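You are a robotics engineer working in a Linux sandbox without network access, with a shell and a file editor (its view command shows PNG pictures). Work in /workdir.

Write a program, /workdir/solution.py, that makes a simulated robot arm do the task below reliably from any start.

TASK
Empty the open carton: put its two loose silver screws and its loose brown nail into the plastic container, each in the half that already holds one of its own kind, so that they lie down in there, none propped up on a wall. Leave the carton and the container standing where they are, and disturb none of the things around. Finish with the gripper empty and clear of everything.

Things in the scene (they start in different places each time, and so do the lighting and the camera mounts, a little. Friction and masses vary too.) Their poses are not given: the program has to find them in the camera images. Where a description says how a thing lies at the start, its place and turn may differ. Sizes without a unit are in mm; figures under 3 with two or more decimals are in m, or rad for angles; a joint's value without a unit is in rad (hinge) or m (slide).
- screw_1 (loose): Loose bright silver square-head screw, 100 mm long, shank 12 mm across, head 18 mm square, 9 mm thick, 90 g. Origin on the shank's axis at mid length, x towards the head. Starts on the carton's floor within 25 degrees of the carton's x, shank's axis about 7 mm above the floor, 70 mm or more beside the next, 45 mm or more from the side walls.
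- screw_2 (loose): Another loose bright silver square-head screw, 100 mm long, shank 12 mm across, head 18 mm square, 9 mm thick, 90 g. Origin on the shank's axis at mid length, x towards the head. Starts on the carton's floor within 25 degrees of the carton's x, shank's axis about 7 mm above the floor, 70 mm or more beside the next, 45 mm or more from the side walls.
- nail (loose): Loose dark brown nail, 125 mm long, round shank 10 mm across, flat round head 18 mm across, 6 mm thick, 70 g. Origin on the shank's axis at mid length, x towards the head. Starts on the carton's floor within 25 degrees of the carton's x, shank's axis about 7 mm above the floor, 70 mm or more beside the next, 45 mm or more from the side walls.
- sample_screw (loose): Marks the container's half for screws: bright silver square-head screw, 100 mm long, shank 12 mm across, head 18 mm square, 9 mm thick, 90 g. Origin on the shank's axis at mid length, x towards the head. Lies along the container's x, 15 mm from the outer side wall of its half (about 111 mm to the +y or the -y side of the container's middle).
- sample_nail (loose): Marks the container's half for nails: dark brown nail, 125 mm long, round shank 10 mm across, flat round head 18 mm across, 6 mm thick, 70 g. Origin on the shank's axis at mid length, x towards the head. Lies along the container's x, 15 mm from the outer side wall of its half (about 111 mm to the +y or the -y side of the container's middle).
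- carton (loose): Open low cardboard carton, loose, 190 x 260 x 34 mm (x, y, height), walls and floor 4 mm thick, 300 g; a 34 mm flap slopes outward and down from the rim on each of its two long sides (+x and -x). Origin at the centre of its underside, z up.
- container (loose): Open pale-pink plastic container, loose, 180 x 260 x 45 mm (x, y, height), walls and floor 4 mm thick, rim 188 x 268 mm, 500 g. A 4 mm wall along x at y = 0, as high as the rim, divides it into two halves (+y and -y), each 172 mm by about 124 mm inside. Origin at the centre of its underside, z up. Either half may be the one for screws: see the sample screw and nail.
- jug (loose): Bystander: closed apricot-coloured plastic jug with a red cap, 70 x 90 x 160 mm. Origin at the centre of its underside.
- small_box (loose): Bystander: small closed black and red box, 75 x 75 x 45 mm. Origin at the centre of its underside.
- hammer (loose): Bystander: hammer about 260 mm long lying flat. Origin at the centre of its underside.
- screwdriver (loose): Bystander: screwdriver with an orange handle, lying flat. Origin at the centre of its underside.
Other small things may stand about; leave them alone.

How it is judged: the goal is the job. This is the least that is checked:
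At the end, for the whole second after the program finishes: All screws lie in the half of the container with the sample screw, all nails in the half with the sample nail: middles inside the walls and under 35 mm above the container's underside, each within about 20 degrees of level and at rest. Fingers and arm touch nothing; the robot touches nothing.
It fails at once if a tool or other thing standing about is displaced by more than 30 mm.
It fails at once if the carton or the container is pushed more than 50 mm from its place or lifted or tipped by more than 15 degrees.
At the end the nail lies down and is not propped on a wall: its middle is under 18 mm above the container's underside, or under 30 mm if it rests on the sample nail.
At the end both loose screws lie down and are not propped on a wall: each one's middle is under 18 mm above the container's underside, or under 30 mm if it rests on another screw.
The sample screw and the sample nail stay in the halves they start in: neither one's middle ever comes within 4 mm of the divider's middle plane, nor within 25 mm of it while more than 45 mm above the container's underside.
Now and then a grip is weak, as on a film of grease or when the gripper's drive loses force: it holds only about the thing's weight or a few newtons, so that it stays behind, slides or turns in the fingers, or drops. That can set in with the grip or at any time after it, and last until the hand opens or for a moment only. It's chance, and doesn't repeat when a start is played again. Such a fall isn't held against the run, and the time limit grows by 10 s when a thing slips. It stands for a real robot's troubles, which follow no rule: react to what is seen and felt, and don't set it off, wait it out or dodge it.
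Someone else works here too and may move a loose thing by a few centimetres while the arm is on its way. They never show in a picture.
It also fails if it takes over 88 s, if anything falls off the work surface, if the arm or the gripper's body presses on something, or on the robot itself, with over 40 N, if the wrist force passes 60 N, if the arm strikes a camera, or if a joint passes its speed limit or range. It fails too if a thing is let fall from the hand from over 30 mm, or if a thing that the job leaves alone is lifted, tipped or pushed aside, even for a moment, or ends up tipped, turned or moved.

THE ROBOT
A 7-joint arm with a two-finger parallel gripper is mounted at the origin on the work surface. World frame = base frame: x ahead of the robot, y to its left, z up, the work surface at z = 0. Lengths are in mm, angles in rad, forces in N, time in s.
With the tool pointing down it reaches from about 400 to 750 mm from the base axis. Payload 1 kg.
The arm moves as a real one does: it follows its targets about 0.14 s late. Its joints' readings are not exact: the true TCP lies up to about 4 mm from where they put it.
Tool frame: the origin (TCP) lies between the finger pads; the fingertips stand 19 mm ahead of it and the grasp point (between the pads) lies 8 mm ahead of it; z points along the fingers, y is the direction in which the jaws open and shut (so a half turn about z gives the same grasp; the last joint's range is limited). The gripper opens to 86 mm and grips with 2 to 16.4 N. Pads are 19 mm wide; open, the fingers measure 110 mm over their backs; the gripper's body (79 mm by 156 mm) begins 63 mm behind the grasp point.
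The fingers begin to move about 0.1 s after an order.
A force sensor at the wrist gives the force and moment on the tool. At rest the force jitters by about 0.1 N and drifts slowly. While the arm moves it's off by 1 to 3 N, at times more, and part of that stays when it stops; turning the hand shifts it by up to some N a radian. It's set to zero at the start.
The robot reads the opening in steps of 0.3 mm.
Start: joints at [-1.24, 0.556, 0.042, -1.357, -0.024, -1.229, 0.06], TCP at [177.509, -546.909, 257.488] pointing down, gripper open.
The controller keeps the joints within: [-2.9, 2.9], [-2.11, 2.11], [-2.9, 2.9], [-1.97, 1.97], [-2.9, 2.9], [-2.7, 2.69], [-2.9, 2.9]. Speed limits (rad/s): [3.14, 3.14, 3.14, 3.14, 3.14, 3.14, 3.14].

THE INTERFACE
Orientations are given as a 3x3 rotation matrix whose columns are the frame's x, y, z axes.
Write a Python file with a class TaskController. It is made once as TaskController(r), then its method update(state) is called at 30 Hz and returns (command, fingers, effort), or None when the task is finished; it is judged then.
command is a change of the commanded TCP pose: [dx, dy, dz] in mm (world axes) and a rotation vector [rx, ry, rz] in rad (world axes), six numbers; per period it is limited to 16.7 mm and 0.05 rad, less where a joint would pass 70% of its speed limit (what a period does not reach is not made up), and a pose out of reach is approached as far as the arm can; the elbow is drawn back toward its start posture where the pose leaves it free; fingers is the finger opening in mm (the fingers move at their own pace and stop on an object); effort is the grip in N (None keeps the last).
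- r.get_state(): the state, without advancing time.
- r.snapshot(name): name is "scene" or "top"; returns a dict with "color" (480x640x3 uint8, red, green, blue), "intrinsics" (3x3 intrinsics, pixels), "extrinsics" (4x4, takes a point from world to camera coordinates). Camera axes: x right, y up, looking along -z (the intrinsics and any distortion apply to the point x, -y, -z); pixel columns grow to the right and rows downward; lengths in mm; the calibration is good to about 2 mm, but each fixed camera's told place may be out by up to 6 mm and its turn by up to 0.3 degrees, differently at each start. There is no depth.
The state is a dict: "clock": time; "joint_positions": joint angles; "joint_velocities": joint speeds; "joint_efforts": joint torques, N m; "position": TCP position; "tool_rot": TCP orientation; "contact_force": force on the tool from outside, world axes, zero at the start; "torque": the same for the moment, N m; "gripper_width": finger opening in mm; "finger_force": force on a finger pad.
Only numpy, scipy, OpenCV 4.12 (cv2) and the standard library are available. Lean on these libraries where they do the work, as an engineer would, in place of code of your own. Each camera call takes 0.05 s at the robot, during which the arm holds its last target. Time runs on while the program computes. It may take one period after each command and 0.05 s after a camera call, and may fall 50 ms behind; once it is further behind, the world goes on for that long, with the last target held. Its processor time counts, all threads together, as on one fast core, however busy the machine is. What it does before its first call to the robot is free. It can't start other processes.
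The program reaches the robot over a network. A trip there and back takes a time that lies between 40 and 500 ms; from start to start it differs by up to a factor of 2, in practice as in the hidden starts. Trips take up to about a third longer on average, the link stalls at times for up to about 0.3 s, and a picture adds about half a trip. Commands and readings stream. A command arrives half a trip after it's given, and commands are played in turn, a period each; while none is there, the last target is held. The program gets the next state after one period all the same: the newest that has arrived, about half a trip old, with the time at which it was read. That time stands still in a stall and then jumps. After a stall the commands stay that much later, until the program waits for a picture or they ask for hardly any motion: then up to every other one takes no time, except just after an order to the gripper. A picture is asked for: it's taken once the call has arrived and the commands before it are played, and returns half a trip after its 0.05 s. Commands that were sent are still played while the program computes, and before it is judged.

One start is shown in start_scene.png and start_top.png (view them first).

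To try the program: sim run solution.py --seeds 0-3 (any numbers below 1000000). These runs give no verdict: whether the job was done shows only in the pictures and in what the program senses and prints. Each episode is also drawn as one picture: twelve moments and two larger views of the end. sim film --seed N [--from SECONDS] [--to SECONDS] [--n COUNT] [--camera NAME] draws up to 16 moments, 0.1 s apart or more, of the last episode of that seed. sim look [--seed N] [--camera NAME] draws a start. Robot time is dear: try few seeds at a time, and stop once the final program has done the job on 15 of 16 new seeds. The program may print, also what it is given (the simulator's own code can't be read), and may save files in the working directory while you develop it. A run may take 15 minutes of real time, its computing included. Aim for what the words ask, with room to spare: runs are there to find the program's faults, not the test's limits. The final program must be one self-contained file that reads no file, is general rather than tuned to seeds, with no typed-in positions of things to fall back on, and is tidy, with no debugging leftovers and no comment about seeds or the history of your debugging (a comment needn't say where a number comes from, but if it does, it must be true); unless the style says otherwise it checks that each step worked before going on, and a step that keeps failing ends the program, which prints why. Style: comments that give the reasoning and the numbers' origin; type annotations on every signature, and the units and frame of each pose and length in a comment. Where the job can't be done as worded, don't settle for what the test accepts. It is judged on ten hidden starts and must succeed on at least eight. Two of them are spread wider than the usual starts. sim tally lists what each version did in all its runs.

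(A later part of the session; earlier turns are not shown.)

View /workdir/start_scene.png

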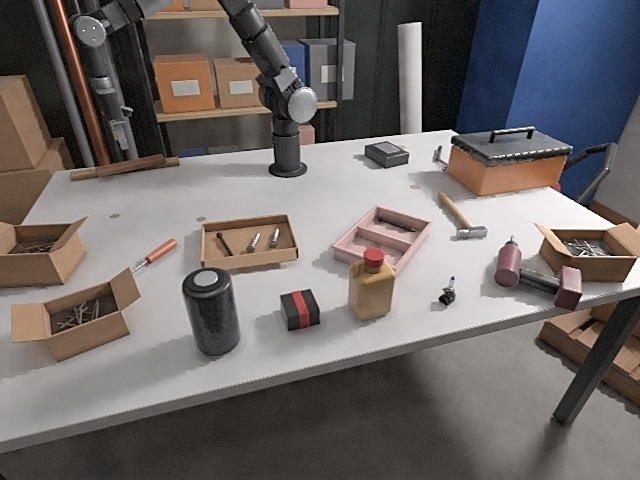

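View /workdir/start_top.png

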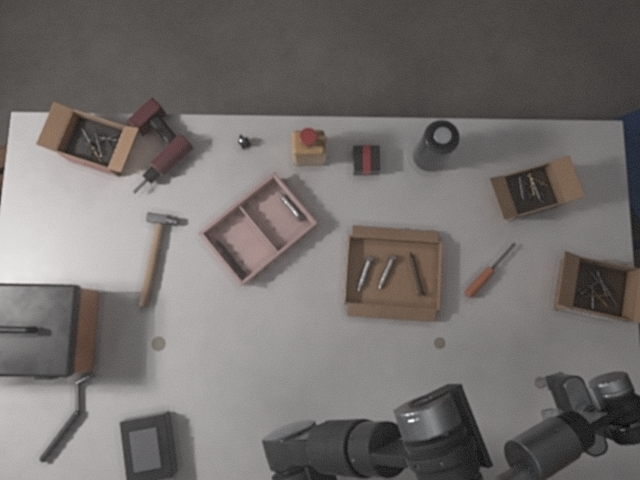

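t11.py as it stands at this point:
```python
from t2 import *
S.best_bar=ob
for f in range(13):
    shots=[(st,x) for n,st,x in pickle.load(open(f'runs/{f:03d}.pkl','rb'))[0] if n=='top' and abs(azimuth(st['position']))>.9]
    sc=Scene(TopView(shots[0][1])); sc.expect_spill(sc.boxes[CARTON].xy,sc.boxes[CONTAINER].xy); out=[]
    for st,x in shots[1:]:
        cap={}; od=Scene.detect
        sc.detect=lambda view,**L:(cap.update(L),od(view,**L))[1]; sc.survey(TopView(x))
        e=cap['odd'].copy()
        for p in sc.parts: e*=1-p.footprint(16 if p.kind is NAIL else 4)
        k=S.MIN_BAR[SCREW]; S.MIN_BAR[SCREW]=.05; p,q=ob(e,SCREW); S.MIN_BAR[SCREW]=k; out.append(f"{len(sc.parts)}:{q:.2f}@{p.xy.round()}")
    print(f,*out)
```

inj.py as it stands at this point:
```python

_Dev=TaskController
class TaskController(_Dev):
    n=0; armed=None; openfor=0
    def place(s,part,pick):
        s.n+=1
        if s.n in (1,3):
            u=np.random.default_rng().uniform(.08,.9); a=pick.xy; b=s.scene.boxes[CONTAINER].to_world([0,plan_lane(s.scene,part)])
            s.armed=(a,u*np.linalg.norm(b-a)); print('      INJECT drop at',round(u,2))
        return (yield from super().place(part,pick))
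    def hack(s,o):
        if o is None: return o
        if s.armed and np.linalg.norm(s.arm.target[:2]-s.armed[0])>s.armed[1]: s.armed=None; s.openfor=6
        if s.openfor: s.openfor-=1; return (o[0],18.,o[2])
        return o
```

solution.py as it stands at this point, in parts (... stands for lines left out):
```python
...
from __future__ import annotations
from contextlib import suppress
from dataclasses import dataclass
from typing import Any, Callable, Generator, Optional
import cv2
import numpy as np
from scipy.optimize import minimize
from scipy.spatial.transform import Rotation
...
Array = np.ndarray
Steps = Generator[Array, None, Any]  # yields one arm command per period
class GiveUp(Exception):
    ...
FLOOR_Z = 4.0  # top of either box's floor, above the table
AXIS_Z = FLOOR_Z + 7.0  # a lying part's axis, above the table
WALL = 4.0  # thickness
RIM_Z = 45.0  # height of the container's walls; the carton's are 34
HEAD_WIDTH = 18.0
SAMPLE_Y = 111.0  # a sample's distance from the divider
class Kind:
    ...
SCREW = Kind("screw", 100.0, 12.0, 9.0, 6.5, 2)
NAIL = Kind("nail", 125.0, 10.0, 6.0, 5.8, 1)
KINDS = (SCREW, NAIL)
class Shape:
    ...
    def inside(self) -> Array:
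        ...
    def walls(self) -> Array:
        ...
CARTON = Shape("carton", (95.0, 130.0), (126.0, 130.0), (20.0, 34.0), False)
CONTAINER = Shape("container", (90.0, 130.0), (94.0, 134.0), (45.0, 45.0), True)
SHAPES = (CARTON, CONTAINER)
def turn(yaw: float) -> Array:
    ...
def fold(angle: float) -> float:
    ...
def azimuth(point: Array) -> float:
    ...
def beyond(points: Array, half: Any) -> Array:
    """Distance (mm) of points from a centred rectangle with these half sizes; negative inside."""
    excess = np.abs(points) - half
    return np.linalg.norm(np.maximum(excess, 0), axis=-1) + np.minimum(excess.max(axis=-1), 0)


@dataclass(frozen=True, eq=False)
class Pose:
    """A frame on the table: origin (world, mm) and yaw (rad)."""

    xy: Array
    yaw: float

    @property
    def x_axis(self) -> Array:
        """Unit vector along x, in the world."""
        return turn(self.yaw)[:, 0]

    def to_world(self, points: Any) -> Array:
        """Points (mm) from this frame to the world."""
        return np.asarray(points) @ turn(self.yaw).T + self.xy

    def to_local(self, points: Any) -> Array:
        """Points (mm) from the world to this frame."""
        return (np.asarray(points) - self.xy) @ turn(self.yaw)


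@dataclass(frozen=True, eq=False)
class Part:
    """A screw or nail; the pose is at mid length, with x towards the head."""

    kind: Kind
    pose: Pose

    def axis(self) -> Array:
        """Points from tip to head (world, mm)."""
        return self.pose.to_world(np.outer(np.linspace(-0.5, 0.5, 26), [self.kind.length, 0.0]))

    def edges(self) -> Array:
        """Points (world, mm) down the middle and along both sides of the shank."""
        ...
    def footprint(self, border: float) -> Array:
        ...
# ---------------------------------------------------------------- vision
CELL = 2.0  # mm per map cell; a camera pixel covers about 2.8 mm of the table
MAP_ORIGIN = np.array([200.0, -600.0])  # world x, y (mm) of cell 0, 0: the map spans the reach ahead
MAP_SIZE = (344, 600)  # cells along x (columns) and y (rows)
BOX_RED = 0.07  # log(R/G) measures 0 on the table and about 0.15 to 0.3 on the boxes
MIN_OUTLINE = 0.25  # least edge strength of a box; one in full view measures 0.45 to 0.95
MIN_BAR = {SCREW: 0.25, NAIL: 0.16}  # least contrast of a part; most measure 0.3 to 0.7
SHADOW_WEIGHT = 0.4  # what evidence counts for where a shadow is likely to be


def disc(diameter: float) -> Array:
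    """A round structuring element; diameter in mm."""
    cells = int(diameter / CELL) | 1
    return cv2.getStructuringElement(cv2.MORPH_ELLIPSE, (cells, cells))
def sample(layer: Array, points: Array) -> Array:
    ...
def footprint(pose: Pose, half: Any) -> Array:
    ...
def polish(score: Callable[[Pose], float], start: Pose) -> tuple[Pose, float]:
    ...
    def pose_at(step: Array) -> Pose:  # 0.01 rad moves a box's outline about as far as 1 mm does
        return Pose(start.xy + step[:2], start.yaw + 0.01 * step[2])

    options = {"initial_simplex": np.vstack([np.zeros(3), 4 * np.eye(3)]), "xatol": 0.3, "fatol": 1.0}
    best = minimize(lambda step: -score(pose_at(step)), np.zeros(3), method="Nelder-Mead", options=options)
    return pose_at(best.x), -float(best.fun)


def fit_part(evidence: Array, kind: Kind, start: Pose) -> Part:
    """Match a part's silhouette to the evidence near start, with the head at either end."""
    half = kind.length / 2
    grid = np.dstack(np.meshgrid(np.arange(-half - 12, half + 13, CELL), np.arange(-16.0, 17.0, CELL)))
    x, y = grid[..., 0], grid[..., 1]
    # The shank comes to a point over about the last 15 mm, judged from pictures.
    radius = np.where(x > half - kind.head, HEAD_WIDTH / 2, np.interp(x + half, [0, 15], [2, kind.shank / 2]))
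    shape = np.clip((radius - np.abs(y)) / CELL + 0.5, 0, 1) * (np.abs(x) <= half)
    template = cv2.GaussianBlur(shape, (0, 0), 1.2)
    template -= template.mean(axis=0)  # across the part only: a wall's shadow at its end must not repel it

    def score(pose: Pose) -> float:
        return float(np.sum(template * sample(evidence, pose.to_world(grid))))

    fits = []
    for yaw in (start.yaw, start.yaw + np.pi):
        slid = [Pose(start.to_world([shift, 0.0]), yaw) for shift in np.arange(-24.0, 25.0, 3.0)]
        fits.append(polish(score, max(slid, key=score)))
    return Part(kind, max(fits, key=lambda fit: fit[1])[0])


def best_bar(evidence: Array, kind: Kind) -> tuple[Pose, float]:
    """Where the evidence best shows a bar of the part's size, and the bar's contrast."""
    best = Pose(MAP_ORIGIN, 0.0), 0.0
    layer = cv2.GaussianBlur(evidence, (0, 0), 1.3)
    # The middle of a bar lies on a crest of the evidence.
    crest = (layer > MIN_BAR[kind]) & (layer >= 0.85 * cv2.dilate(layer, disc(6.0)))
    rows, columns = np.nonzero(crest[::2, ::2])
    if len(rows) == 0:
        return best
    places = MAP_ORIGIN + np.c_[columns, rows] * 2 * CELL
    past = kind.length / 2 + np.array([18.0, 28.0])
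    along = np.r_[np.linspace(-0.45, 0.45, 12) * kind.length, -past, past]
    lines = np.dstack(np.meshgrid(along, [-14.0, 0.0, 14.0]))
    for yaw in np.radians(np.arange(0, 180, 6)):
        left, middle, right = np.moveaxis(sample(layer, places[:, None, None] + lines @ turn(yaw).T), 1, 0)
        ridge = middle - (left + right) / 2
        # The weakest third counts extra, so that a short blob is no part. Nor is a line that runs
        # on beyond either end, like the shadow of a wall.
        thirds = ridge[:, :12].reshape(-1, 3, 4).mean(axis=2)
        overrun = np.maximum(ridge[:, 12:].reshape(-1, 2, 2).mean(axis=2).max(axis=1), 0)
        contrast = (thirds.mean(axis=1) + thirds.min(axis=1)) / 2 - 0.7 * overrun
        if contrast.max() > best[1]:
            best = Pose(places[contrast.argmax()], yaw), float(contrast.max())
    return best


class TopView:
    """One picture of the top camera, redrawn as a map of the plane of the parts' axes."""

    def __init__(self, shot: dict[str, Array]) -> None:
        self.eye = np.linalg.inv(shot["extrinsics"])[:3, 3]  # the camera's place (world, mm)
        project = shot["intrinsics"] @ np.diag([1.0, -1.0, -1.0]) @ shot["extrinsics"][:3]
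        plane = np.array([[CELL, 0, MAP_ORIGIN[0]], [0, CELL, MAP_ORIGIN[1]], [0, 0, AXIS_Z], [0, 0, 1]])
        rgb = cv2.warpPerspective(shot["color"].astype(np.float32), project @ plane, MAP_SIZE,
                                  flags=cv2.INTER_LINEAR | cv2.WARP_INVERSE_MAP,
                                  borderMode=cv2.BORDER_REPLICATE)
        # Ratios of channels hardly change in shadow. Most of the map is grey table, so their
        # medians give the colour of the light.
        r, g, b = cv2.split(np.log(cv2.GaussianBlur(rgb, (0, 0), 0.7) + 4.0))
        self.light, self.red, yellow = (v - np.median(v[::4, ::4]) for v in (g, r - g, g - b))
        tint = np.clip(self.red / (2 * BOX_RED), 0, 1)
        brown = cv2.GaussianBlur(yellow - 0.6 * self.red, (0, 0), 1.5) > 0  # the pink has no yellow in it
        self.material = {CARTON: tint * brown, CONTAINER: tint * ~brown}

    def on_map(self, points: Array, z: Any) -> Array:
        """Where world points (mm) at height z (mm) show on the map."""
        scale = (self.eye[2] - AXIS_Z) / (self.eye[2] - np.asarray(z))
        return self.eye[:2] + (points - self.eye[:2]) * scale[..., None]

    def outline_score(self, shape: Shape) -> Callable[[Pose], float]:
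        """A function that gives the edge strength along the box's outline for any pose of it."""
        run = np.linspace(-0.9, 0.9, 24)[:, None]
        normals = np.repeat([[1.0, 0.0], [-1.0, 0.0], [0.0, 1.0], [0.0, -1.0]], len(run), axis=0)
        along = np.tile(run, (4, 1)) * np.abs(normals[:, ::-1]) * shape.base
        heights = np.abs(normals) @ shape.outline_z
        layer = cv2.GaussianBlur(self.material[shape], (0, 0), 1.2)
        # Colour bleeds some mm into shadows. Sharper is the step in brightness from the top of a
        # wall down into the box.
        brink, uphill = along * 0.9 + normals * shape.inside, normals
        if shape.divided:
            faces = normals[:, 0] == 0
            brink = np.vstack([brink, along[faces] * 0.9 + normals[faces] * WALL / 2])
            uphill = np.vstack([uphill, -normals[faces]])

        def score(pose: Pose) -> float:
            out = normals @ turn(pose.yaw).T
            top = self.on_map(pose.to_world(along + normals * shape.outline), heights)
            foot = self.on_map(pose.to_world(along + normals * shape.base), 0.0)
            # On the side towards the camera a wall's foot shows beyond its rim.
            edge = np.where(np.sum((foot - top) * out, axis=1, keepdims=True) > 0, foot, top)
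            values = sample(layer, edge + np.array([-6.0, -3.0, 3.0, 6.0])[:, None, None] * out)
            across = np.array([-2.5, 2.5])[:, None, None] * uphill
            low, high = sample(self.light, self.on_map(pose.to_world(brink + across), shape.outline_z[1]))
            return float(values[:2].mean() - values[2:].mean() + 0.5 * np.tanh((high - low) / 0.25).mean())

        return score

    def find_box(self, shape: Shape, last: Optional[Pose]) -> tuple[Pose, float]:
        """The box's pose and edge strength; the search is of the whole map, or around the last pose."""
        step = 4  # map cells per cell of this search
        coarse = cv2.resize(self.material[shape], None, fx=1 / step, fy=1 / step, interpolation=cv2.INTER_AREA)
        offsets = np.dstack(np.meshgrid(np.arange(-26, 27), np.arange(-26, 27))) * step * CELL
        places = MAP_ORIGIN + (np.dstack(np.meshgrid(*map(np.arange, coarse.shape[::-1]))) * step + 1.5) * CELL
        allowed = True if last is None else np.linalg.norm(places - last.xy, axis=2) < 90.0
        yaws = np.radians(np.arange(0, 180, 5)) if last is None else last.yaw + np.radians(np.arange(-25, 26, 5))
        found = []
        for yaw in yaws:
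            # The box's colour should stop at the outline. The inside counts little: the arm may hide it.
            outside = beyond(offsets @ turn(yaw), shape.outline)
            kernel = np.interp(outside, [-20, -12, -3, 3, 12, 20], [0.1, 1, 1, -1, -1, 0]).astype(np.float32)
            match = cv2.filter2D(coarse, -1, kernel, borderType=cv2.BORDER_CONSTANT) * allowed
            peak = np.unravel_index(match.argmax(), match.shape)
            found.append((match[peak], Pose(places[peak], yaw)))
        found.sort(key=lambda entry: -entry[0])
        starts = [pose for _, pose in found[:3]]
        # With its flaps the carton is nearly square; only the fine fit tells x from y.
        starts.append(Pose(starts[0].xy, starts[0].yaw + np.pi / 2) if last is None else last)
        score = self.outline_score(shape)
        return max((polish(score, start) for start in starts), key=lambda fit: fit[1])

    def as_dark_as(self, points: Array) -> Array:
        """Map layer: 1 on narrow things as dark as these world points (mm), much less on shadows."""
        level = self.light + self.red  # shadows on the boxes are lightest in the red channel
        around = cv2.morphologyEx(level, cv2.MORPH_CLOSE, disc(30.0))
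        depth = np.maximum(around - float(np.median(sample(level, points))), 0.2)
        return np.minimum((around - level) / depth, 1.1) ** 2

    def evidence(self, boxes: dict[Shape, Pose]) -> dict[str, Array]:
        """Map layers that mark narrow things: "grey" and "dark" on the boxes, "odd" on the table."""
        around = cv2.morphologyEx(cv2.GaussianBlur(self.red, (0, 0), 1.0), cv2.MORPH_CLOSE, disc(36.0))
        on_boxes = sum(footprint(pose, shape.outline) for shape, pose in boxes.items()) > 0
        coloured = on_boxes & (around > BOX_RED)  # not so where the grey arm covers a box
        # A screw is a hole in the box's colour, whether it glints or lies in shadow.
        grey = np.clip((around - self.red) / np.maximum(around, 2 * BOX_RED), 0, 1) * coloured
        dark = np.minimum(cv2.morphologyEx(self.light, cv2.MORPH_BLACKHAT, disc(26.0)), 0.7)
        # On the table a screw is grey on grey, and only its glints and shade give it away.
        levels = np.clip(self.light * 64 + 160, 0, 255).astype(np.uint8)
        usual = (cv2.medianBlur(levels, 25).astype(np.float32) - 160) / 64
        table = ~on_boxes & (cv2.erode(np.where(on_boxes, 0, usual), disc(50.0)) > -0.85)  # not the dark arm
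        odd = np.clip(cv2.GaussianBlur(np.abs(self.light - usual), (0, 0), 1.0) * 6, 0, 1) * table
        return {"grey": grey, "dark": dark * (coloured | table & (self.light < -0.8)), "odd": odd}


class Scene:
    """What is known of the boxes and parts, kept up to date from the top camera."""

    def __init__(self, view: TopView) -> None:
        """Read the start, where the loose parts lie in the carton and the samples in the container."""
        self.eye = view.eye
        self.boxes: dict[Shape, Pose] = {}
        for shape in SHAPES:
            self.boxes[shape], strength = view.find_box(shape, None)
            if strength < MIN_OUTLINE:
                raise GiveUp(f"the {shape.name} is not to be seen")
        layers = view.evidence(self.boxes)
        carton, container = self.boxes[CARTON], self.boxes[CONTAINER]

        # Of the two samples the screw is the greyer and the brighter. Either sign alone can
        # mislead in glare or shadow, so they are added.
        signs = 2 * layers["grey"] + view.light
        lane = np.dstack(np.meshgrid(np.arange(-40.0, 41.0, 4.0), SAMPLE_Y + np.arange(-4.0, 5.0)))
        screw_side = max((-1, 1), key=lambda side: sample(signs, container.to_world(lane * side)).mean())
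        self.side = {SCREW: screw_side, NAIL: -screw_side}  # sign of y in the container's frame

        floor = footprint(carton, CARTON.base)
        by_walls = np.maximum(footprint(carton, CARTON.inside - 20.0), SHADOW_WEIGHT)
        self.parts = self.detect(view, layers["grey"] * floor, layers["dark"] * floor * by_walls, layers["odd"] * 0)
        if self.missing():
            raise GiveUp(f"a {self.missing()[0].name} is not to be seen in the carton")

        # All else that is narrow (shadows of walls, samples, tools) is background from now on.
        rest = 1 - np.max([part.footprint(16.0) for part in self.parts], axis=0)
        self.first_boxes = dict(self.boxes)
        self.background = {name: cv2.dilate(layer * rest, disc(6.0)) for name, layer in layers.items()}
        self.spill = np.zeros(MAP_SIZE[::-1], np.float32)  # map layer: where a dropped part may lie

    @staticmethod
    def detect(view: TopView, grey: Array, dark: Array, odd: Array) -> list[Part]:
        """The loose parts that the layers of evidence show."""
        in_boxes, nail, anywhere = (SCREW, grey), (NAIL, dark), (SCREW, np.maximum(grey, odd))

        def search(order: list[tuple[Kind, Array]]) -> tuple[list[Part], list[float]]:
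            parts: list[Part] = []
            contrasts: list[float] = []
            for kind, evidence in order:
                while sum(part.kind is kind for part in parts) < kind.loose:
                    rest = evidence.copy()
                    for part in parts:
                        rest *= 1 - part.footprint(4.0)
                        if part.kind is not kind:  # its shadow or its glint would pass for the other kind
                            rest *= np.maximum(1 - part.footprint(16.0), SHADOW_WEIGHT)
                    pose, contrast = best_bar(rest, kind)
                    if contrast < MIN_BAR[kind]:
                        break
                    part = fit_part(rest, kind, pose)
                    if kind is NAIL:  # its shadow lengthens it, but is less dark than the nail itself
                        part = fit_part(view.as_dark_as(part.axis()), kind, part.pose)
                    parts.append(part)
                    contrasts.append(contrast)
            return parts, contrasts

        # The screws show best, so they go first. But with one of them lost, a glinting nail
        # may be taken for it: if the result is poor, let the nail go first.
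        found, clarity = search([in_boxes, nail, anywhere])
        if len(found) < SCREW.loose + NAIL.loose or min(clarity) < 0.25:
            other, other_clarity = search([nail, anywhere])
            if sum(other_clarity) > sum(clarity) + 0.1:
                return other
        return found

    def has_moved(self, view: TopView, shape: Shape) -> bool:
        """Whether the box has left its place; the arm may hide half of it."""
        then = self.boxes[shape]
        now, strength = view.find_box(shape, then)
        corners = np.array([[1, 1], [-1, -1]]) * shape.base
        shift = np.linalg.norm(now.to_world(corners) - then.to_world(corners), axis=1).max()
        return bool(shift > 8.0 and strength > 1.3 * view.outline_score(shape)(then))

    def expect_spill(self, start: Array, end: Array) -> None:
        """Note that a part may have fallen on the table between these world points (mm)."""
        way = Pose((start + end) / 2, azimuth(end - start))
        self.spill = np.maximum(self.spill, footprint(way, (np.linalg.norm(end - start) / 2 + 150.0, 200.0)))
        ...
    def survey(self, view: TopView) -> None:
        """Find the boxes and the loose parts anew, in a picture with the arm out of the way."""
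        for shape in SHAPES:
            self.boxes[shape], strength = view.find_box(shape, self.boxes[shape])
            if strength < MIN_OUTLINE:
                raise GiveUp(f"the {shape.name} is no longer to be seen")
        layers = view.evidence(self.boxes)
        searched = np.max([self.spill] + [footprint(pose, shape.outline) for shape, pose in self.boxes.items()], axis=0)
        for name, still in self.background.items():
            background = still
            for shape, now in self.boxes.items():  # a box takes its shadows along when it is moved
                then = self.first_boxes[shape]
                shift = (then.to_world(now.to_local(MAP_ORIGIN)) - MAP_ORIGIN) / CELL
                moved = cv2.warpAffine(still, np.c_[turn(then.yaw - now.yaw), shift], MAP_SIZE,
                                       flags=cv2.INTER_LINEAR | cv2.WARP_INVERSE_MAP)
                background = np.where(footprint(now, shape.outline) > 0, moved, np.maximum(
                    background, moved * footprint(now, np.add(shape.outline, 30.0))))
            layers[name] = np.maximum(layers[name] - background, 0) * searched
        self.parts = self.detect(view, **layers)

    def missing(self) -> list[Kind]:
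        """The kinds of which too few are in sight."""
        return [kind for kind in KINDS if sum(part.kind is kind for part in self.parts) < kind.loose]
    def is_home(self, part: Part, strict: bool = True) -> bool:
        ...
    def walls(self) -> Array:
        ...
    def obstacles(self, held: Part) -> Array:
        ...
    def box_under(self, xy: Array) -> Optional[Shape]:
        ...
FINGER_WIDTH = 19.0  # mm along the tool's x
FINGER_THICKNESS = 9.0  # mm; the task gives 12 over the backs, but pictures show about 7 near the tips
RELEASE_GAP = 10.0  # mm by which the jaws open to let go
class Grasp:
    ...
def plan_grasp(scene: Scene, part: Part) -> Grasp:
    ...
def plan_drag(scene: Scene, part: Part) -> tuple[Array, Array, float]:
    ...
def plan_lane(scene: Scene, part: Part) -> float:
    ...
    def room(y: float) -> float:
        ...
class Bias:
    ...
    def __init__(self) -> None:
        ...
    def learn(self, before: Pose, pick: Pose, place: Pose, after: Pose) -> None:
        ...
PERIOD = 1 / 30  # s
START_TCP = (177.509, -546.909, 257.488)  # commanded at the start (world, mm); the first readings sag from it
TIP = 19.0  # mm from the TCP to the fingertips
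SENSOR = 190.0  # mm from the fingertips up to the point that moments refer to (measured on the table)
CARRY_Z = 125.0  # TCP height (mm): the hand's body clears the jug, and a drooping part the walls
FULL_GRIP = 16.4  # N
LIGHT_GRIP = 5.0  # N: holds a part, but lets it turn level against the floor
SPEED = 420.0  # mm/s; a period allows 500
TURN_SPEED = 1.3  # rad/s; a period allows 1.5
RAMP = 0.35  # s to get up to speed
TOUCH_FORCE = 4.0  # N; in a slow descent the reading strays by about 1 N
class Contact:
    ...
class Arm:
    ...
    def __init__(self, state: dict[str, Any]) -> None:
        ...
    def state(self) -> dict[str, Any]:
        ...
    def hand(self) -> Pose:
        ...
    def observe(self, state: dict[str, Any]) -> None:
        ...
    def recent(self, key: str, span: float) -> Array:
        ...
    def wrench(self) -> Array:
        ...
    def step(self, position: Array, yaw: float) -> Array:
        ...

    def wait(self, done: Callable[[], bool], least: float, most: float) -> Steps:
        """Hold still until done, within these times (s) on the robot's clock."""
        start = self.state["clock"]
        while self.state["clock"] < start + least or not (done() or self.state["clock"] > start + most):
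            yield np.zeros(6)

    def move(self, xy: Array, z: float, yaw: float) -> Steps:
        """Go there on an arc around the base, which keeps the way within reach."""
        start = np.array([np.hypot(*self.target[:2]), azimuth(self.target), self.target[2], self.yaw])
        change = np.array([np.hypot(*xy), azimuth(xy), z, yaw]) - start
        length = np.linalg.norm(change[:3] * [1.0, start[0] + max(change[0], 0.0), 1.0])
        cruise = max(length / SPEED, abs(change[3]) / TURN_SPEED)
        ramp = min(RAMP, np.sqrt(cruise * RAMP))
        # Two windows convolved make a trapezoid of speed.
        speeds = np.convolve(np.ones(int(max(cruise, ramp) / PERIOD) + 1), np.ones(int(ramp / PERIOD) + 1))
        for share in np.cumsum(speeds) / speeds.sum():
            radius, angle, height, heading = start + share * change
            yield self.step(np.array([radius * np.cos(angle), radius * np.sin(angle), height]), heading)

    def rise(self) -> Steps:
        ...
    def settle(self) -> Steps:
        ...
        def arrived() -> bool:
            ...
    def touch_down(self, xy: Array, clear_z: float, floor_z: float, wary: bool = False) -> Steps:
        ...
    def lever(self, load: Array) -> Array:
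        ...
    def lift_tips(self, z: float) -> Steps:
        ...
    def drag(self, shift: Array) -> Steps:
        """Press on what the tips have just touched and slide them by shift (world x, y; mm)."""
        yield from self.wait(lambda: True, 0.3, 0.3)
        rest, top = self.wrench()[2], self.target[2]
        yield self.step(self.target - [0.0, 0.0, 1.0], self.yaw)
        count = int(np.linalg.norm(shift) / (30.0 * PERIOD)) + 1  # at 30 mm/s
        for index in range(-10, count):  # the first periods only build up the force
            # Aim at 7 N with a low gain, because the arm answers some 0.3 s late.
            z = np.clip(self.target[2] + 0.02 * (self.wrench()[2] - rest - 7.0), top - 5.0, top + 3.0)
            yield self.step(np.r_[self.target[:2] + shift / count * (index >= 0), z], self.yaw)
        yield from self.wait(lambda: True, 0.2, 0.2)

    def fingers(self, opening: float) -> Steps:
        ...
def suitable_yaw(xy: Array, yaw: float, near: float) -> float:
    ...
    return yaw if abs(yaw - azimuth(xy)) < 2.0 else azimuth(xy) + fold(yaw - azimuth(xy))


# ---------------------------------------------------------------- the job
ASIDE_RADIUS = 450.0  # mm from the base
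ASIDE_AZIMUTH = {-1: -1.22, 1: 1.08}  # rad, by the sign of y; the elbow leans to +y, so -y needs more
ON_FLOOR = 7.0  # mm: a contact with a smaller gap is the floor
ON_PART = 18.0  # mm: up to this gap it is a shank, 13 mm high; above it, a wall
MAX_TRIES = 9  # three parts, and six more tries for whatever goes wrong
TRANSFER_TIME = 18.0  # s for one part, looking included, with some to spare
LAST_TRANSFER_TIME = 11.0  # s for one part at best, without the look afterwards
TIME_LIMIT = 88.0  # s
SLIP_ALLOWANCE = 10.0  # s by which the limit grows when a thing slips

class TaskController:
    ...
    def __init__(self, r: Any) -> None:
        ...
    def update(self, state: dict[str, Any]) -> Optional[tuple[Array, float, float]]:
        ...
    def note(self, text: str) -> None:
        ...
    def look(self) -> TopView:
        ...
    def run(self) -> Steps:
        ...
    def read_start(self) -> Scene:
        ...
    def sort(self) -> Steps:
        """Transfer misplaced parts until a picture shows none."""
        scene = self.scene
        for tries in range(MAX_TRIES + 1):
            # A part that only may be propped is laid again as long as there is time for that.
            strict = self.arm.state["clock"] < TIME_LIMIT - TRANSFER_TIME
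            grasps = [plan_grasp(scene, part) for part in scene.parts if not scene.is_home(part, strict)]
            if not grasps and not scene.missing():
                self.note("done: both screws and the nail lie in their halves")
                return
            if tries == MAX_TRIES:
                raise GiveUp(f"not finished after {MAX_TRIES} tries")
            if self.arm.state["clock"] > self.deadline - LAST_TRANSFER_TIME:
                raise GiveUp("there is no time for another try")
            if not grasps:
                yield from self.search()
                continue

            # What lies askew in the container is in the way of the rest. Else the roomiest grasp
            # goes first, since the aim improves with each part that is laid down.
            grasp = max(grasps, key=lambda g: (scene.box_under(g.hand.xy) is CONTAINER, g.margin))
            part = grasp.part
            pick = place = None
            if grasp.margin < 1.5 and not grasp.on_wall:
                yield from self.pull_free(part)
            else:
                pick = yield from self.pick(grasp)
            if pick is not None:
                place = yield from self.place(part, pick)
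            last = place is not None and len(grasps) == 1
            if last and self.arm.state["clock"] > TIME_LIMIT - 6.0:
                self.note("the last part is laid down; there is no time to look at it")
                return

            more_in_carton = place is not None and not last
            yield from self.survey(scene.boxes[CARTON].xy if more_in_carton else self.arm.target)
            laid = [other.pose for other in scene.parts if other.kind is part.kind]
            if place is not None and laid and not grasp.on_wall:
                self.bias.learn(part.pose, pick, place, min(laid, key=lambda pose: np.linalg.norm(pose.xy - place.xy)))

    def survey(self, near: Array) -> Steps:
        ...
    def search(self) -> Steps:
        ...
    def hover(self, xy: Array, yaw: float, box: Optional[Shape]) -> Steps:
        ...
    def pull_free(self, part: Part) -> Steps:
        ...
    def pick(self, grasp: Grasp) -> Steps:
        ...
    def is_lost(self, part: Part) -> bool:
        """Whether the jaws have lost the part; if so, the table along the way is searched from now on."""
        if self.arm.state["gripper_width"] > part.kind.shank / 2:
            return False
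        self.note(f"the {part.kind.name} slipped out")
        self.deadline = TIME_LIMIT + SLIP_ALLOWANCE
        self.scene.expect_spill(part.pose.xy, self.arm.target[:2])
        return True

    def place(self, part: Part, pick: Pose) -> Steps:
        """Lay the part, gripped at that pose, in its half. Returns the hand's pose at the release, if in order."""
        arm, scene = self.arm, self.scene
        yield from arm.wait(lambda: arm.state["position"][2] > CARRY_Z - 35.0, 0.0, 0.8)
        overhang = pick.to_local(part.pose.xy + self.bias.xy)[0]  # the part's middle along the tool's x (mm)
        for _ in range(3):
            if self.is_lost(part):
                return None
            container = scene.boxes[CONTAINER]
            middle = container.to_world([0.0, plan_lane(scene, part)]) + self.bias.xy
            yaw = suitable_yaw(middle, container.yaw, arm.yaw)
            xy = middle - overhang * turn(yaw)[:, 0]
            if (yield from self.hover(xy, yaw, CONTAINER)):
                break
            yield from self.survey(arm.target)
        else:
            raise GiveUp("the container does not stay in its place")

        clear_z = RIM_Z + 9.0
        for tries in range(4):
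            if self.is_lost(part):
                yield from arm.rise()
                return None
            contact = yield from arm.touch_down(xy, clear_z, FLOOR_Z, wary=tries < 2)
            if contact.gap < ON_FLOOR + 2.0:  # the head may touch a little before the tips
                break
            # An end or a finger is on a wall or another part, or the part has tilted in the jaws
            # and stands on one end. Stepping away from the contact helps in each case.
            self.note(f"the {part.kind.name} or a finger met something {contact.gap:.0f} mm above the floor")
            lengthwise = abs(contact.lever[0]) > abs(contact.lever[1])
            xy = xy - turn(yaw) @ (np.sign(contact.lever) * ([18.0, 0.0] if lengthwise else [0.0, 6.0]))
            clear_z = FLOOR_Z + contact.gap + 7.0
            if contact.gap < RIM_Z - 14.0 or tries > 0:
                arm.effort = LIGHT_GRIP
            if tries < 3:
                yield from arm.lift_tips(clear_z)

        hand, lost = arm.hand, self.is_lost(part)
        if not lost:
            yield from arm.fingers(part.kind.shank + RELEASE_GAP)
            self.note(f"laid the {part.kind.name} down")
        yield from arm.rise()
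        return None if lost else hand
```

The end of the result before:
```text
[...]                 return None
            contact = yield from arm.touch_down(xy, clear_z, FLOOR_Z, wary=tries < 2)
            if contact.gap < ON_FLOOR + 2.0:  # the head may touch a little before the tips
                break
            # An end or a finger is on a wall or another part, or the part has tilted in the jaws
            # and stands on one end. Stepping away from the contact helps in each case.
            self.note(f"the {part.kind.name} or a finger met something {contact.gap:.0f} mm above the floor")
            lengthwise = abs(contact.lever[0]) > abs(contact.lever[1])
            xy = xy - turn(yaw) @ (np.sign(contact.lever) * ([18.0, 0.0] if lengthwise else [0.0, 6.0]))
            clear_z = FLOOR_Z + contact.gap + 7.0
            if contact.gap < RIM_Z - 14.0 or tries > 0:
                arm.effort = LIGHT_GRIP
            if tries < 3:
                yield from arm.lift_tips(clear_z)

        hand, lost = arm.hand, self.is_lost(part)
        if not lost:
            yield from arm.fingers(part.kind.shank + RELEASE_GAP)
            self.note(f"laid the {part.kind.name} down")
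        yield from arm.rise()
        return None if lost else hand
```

```bash
cd /workdir; python3 - <<'E'
exec(open('ed.py').read())
between("    @staticmethod\n    def detect(","    def has_moved",'''    @staticmethod
    def add_parts(view: TopView, known: list[Part], kind: Kind, evidence: Array, count: int,
                  least: float) -> list[Part]:
        """The known parts and further ones of a kind, up to count of it, with at least that contrast."""
        parts = list(known)
        while sum(part.kind is kind for part in parts) < count:
            rest = evidence.copy()
            for part in parts:
                rest *= 1 - part.footprint(4.0)
                # Its shadow or its glint would pass for another part; only screws show well side by side.
                if NAIL in (kind, part.kind):
                    rest *= np.maximum(1 - part.footprint(16.0), SHADOW_WEIGHT)
            pose, contrast = best_bar(rest, kind)
            if contrast < least:
                break
            pose = fit_part(rest, kind, pose)
            if kind is NAIL:  # its shadow lengthens it, but is less dark than the nail itself
                pose = fit_part(view.as_dark_as(Part(kind, pose).axis()), kind, pose)
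            parts.append(Part(kind, pose, contrast))
        return parts

    def detect(self, view: TopView, grey: Array, dark: Array, odd: Array) -> list[Part]:
        """The loose parts that the layers of evidence show."""
        in_boxes, nail, anywhere = (SCREW, grey), (NAIL, dark), (SCREW, np.maximum(grey, odd))

        def search(order: list[tuple[Kind, Array]]) -> list[Part]:
            parts: list[Part] = []
            for kind, evidence in order:
                parts = self.add_parts(view, parts, kind, evidence, kind.loose, MIN_BAR[kind])
            return parts

        # The screws show best, so they go first. But with one of them lost, a glinting nail
        # may be taken for it: if the result is poor, let the nail go first.
        found = search([in_boxes, nail, anywhere])
        if sum(part.contrast > CLEAR_BAR for part in found) < SCREW.loose + NAIL.loose:
            other = search([nail, anywhere])
            if sum(part.contrast for part in other) > sum(part.contrast for part in found) + 0.1:
                return other
        return found

''')
rep('''        self.parts = self.detect(view, **layers)
''','''        self.parts = self.detect(view, **layers)
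        # A sample that was shifted is no longer background, and must not stand in for a loose part.
        for kind, name in ((SCREW, "grey"), (NAIL, "dark")):
            self.parts = self.add_parts(view, self.parts, kind, layers[name], kind.loose + 1, CLEAR_BAR)
''')
rep("SHADOW_WEIGHT = 0.4","CLEAR_BAR = 0.25  # contrast above which a bar is hardly a shadow\nSHADOW_WEIGHT = 0.4")
rep("    kind: Kind\n    pose: Pose\n","    kind: Kind\n    pose: Pose\n    contrast: float = 0.0  # how clearly it showed\n")
rep("start: Pose) -> Part:\n    \"\"\"Match a part's silhouette to the evidence near start, with the head at either end.","start: Pose) -> Pose:\n    \"\"\"The pose near start at which a part's silhouette best matches the evidence, head at either end.")
rep("return Part(kind, max(fits, key=lambda fit: fit[1])[0])","return max(fits, key=lambda fit: fit[1])[0]")
rep("        yield from self.wait(lambda: True, 0.3, 0.3)\n","        yield from self.pause(0.3)\n")
rep("        yield from self.wait(lambda: True, 0.2, 0.2)\n","        yield from self.pause(0.2)\n")
rep("    def move(self, xy",'''    def pause(self, duration: float) -> Steps:
        """Hold still for that long (s)."""
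        yield from self.wait(lambda: True, duration, duration)

    def move(self, xy''')
rep("""            xy = middle - overhang * turn(yaw)[:, 0]
""","""            xy = middle - overhang * turn(yaw)[:, 0]
            scene.expect_spill(part.pose.xy, xy)
""")
rep("""        self.scene.expect_spill(part.pose.xy, self.arm.target[:2])
        return True""","""        self.scene.expect_spill(part.pose.xy, self.arm.target[:2])
        return True""")
rep("    def place(self, part: Part, pick: Pose) -> Steps:\n        \"\"\"Lay the part, gripped at that pose, in its half. Returns the hand's pose at the release, if in order.","    def place(self, part: Part, pick: Pose) -> Steps:\n        \"\"\"Lay the part, gripped at that pose, in its half. Returns the hand's pose at the release; None if lost.")
rep("            # A part that only may be propped is laid again as long as there is time for that.","            # A part that might be propped is laid again, as long as there is time for that.")
rep("ON_PART = 18.0  # mm: up to this gap it is a shank, 13 mm high; above it, a wall","ON_PART = 18.0  # mm: up to this gap it is a shank, at most 13 mm high; above it, a wall")
save()
E
cat > t12.py <<'E'
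from t4 import *
for f in range(26):
    shots=[(st,x) for n,st,x in pickle.load(open(f'runs/{f:03d}.pkl','rb'))[0] if n=='top' and abs(azimuth(st['position']))>.9]
    sc=Scene(TopView(shots[0][1])); sc.expect_spill(sc.boxes[CARTON].xy,sc.boxes[CONTAINER].xy); out=[]
    for st,x in shots[1:]:
        t=time.time(); sc.survey(TopView(x)); out.append(''.join(sorted(p.kind.name[0].upper() if sc.is_home(p) else p.kind.name[0] for p in sc.parts)))
    print(f,*out,round(time.time()-t,2))
print([len(Scene(TopView(d['top'])).parts) for k,d in Q])
E
python3 t12.py; sed -i 's/s.n in (1,3)/s.n in (1,)/; s/uniform(.08,.9)/uniform(.28,.42)/' inj.py; cat solution.py tail.py inj.py > devi.py; sim run devi.py --seeds 104,114,108
```

```text
0 nss Sns Sns SSn 0.14
1 Nss NSs NSS 0.14
2 Nss NSs NSS 0.14
3 Sns SSn NSS 0.14
4 Sns Sns SSn NSS 0.14
5 Sns SSn NSS 0.14
6 Nss NSs NSS 0.14
7 Nss NSs NSS 0.14
8 nss Sns SSn NSS 0.14
9 nss Sns SSn SSn NSS 0.14
10 nss ss Nss Nss NSs NSS 0.14
11 nss nss nss Sns NSs NSs NSS 0.13
12 nss Sns Sns Sn Sns Sn Sns Sns 0.14
13 Nss NSs NSs NSS 0.18
14 nss Sns Sns NSs NSS 0.13
15 nss Sns Sns Sns SSn NSS 0.14
16 nss Sns Sn Sn Sn Sn Sn Sn 0.17
17 Sns Sns Ss Sns SSn 0.14
18 nss ns Sns Sns NSs NSS 0.14
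19 nss ss Nss NSs NSS 0.14
20 Sns SSn NSS 0.14
21 Sns SSn NSS 0.13
22 Sns NSs NSS 0.14
23 Sns NSs NSS 0.14
24 Nss NSs NSS 0.13
25 Nss NSs NSS 0.14
[3, 3, 3, 3, 3, 3, 3, 3, 3, 3, 3, 3, 3, 3, 3, 3, 3, 3, 3, 3, 3, 3, 3, 3, 3, 3, 3, 3, 3, 3, 3, 3]
seed 104: ran (80.35 s, 1.25 s of it while the program computed)
  peaks (forces smoothed over 0.04 s; joint_speed as a share of its limit): {'wrist_N': 15.66, 'joint_speed': 0.39}
  printed:
          pick nail at [559.7  82.3] open 49.0 margin 19 wall False bias [0. 0.]
          touch gap 1.9 lever [-4.4 16.2] w 48.9
          INJECT drop at 0.35
    [  8.2 s] the nail slipped out
          pick screw at [635.4  39. ] open 51.0 margin 18 wall False bias [0. 0.]
          touch gap 2.4 lever [  7.4 -28.5] w 51.0
          touch gap 3.2 lever [-2.9  3.2] w 11.4
    [ 21.9 s] laid the screw down
          pick screw at [522.6 131. ] open 48.0 margin 18 wall False bias [ 3.2 -5.9]
          touch gap 1.8 lever [4.8 9.3] w 48.0
          touch gap 5.6 lever [30.  -0.9] w 11.4
    [ 36.5 s] laid the screw down
    [ 39.8 s] no room for the fingers beside the nail; pulling it clear
          touch gap 13.6 lever [8.9 0.5] w 0.6
          touch gap 14.4 lever [ 1.7 -2.2] w 0.6
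    [ 53.2 s] no room for the fingers beside the nail; pulling it clear
          touch gap 14.5 lever [-6.3  3.1] w 0.6
          touch gap 14.8 lever [-7.5  6.5] w 0.6
          pick nail at [ 562.3 -121.1] open 19.0 margin 4 wall False bias [ 3.5 -4.8]
          touch gap 2.0 lever [-3.6  1.4] w 18.9
          touch gap 2.1 lever [-1.6  1.7] w 9.3
    [ 76.6 s] laid the nail down
    [ 78.7 s] done: both screws and the nail lie in their halves
    runs/028.pkl
seed 114: ran (53.97 s, 0.91 s of it while the program computed)
  peaks (forces smoothed over 0.04 s; joint_speed as a share of its limit): {'wrist_N': 17.63, 'joint_speed': 0.31}
  printed:
          pick nail at [ 453.  -127.2] open 55.0 margin 22 wall False bias [0. 0.]
          touch gap 1.5 lever [-6.5 20.1] w 54.9
          INJECT drop at 0.39
    [  7.9 s] the nail slipped out
          pick nail at [570.8  38.1] open 43.0 margin 16 wall False bias [0. 0.]
          touch gap 2.0 lever [-1.3 20.4] w 42.9
          touch gap 3.3 lever [-7.8 -4.1] w 9.3
    [ 21.5 s] laid the nail down
          pick screw at [ 385.  -240.4] open 54.0 margin 20 wall False bias [2.2 9.5]
          touch gap 1.4 lever [  1.3 -15.1] w 54.0
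          touch gap 2.3 lever [ 8.  -0.6] w 11.4
    [ 36.0 s] laid the screw down
          pick screw at [ 425.8 -187.9] open 60.0 margin 24 wall False bias [1.9 8.7]
          touch gap 1.4 lever [1.1 6.3] w 60.0
          touch gap 2.3 lever [-3.  -1.2] w 11.4
    [ 49.9 s] laid the screw down
    [ 52.3 s] done: both screws and the nail lie in their halves
    runs/026.pkl
seed 108: ran (55.38 s, 0.95 s of it while the program computed)
  peaks (forces smoothed over 0.04 s; joint_speed as a share of its limit): {'wrist_N': 15.72, 'joint_speed': 0.43}
  printed:
          pick nail at [452.2 145.2] open 58.0 margin 24 wall False bias [0. 0.]
          touch gap 1.5 lever [ 3.6 24.6] w 57.9
          INJECT drop at 0.33
    [  8.4 s] the nail slipped out
          pick screw at [491.5  83.8] open 48.0 margin 17 wall False bias [0. 0.]
          touch gap 1.6 lever [ -1.9 -10.5] w 48.0
          touch gap 5.8 lever [-19.8  -3.7] w 11.4
    [ 21.9 s] laid the screw down
          pick screw at [405.3 208. ] open 48.0 margin 17 wall False bias [-0.4  0.5]
          touch gap 1.4 lever [-5.2  3.5] w 48.0
          touch gap 2.1 lever [ 1.6 -8.9] w 11.4
    [ 36.3 s] laid the screw down
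          pick nail at [468.4  29.4] open 25.0 margin 6 wall True bias [-0.2  0.2]
          touch gap 1.3 lever [ 0.8 17.1] w 24.9
          touch gap 1.8 lever [-2.9 -3.8] w 8.7
    [ 51.5 s] laid the nail down
    [ 53.7 s] done: both screws and the nail lie in their halves
    runs/027.pkl
seed 104 drawn, picture: /workdir/pics/film_71_104.png
seed 108 drawn, picture: /workdir/pics/film_71_108.png
seed 114 drawn, picture: /workdir/pics/film_71_114.png
3 run
```

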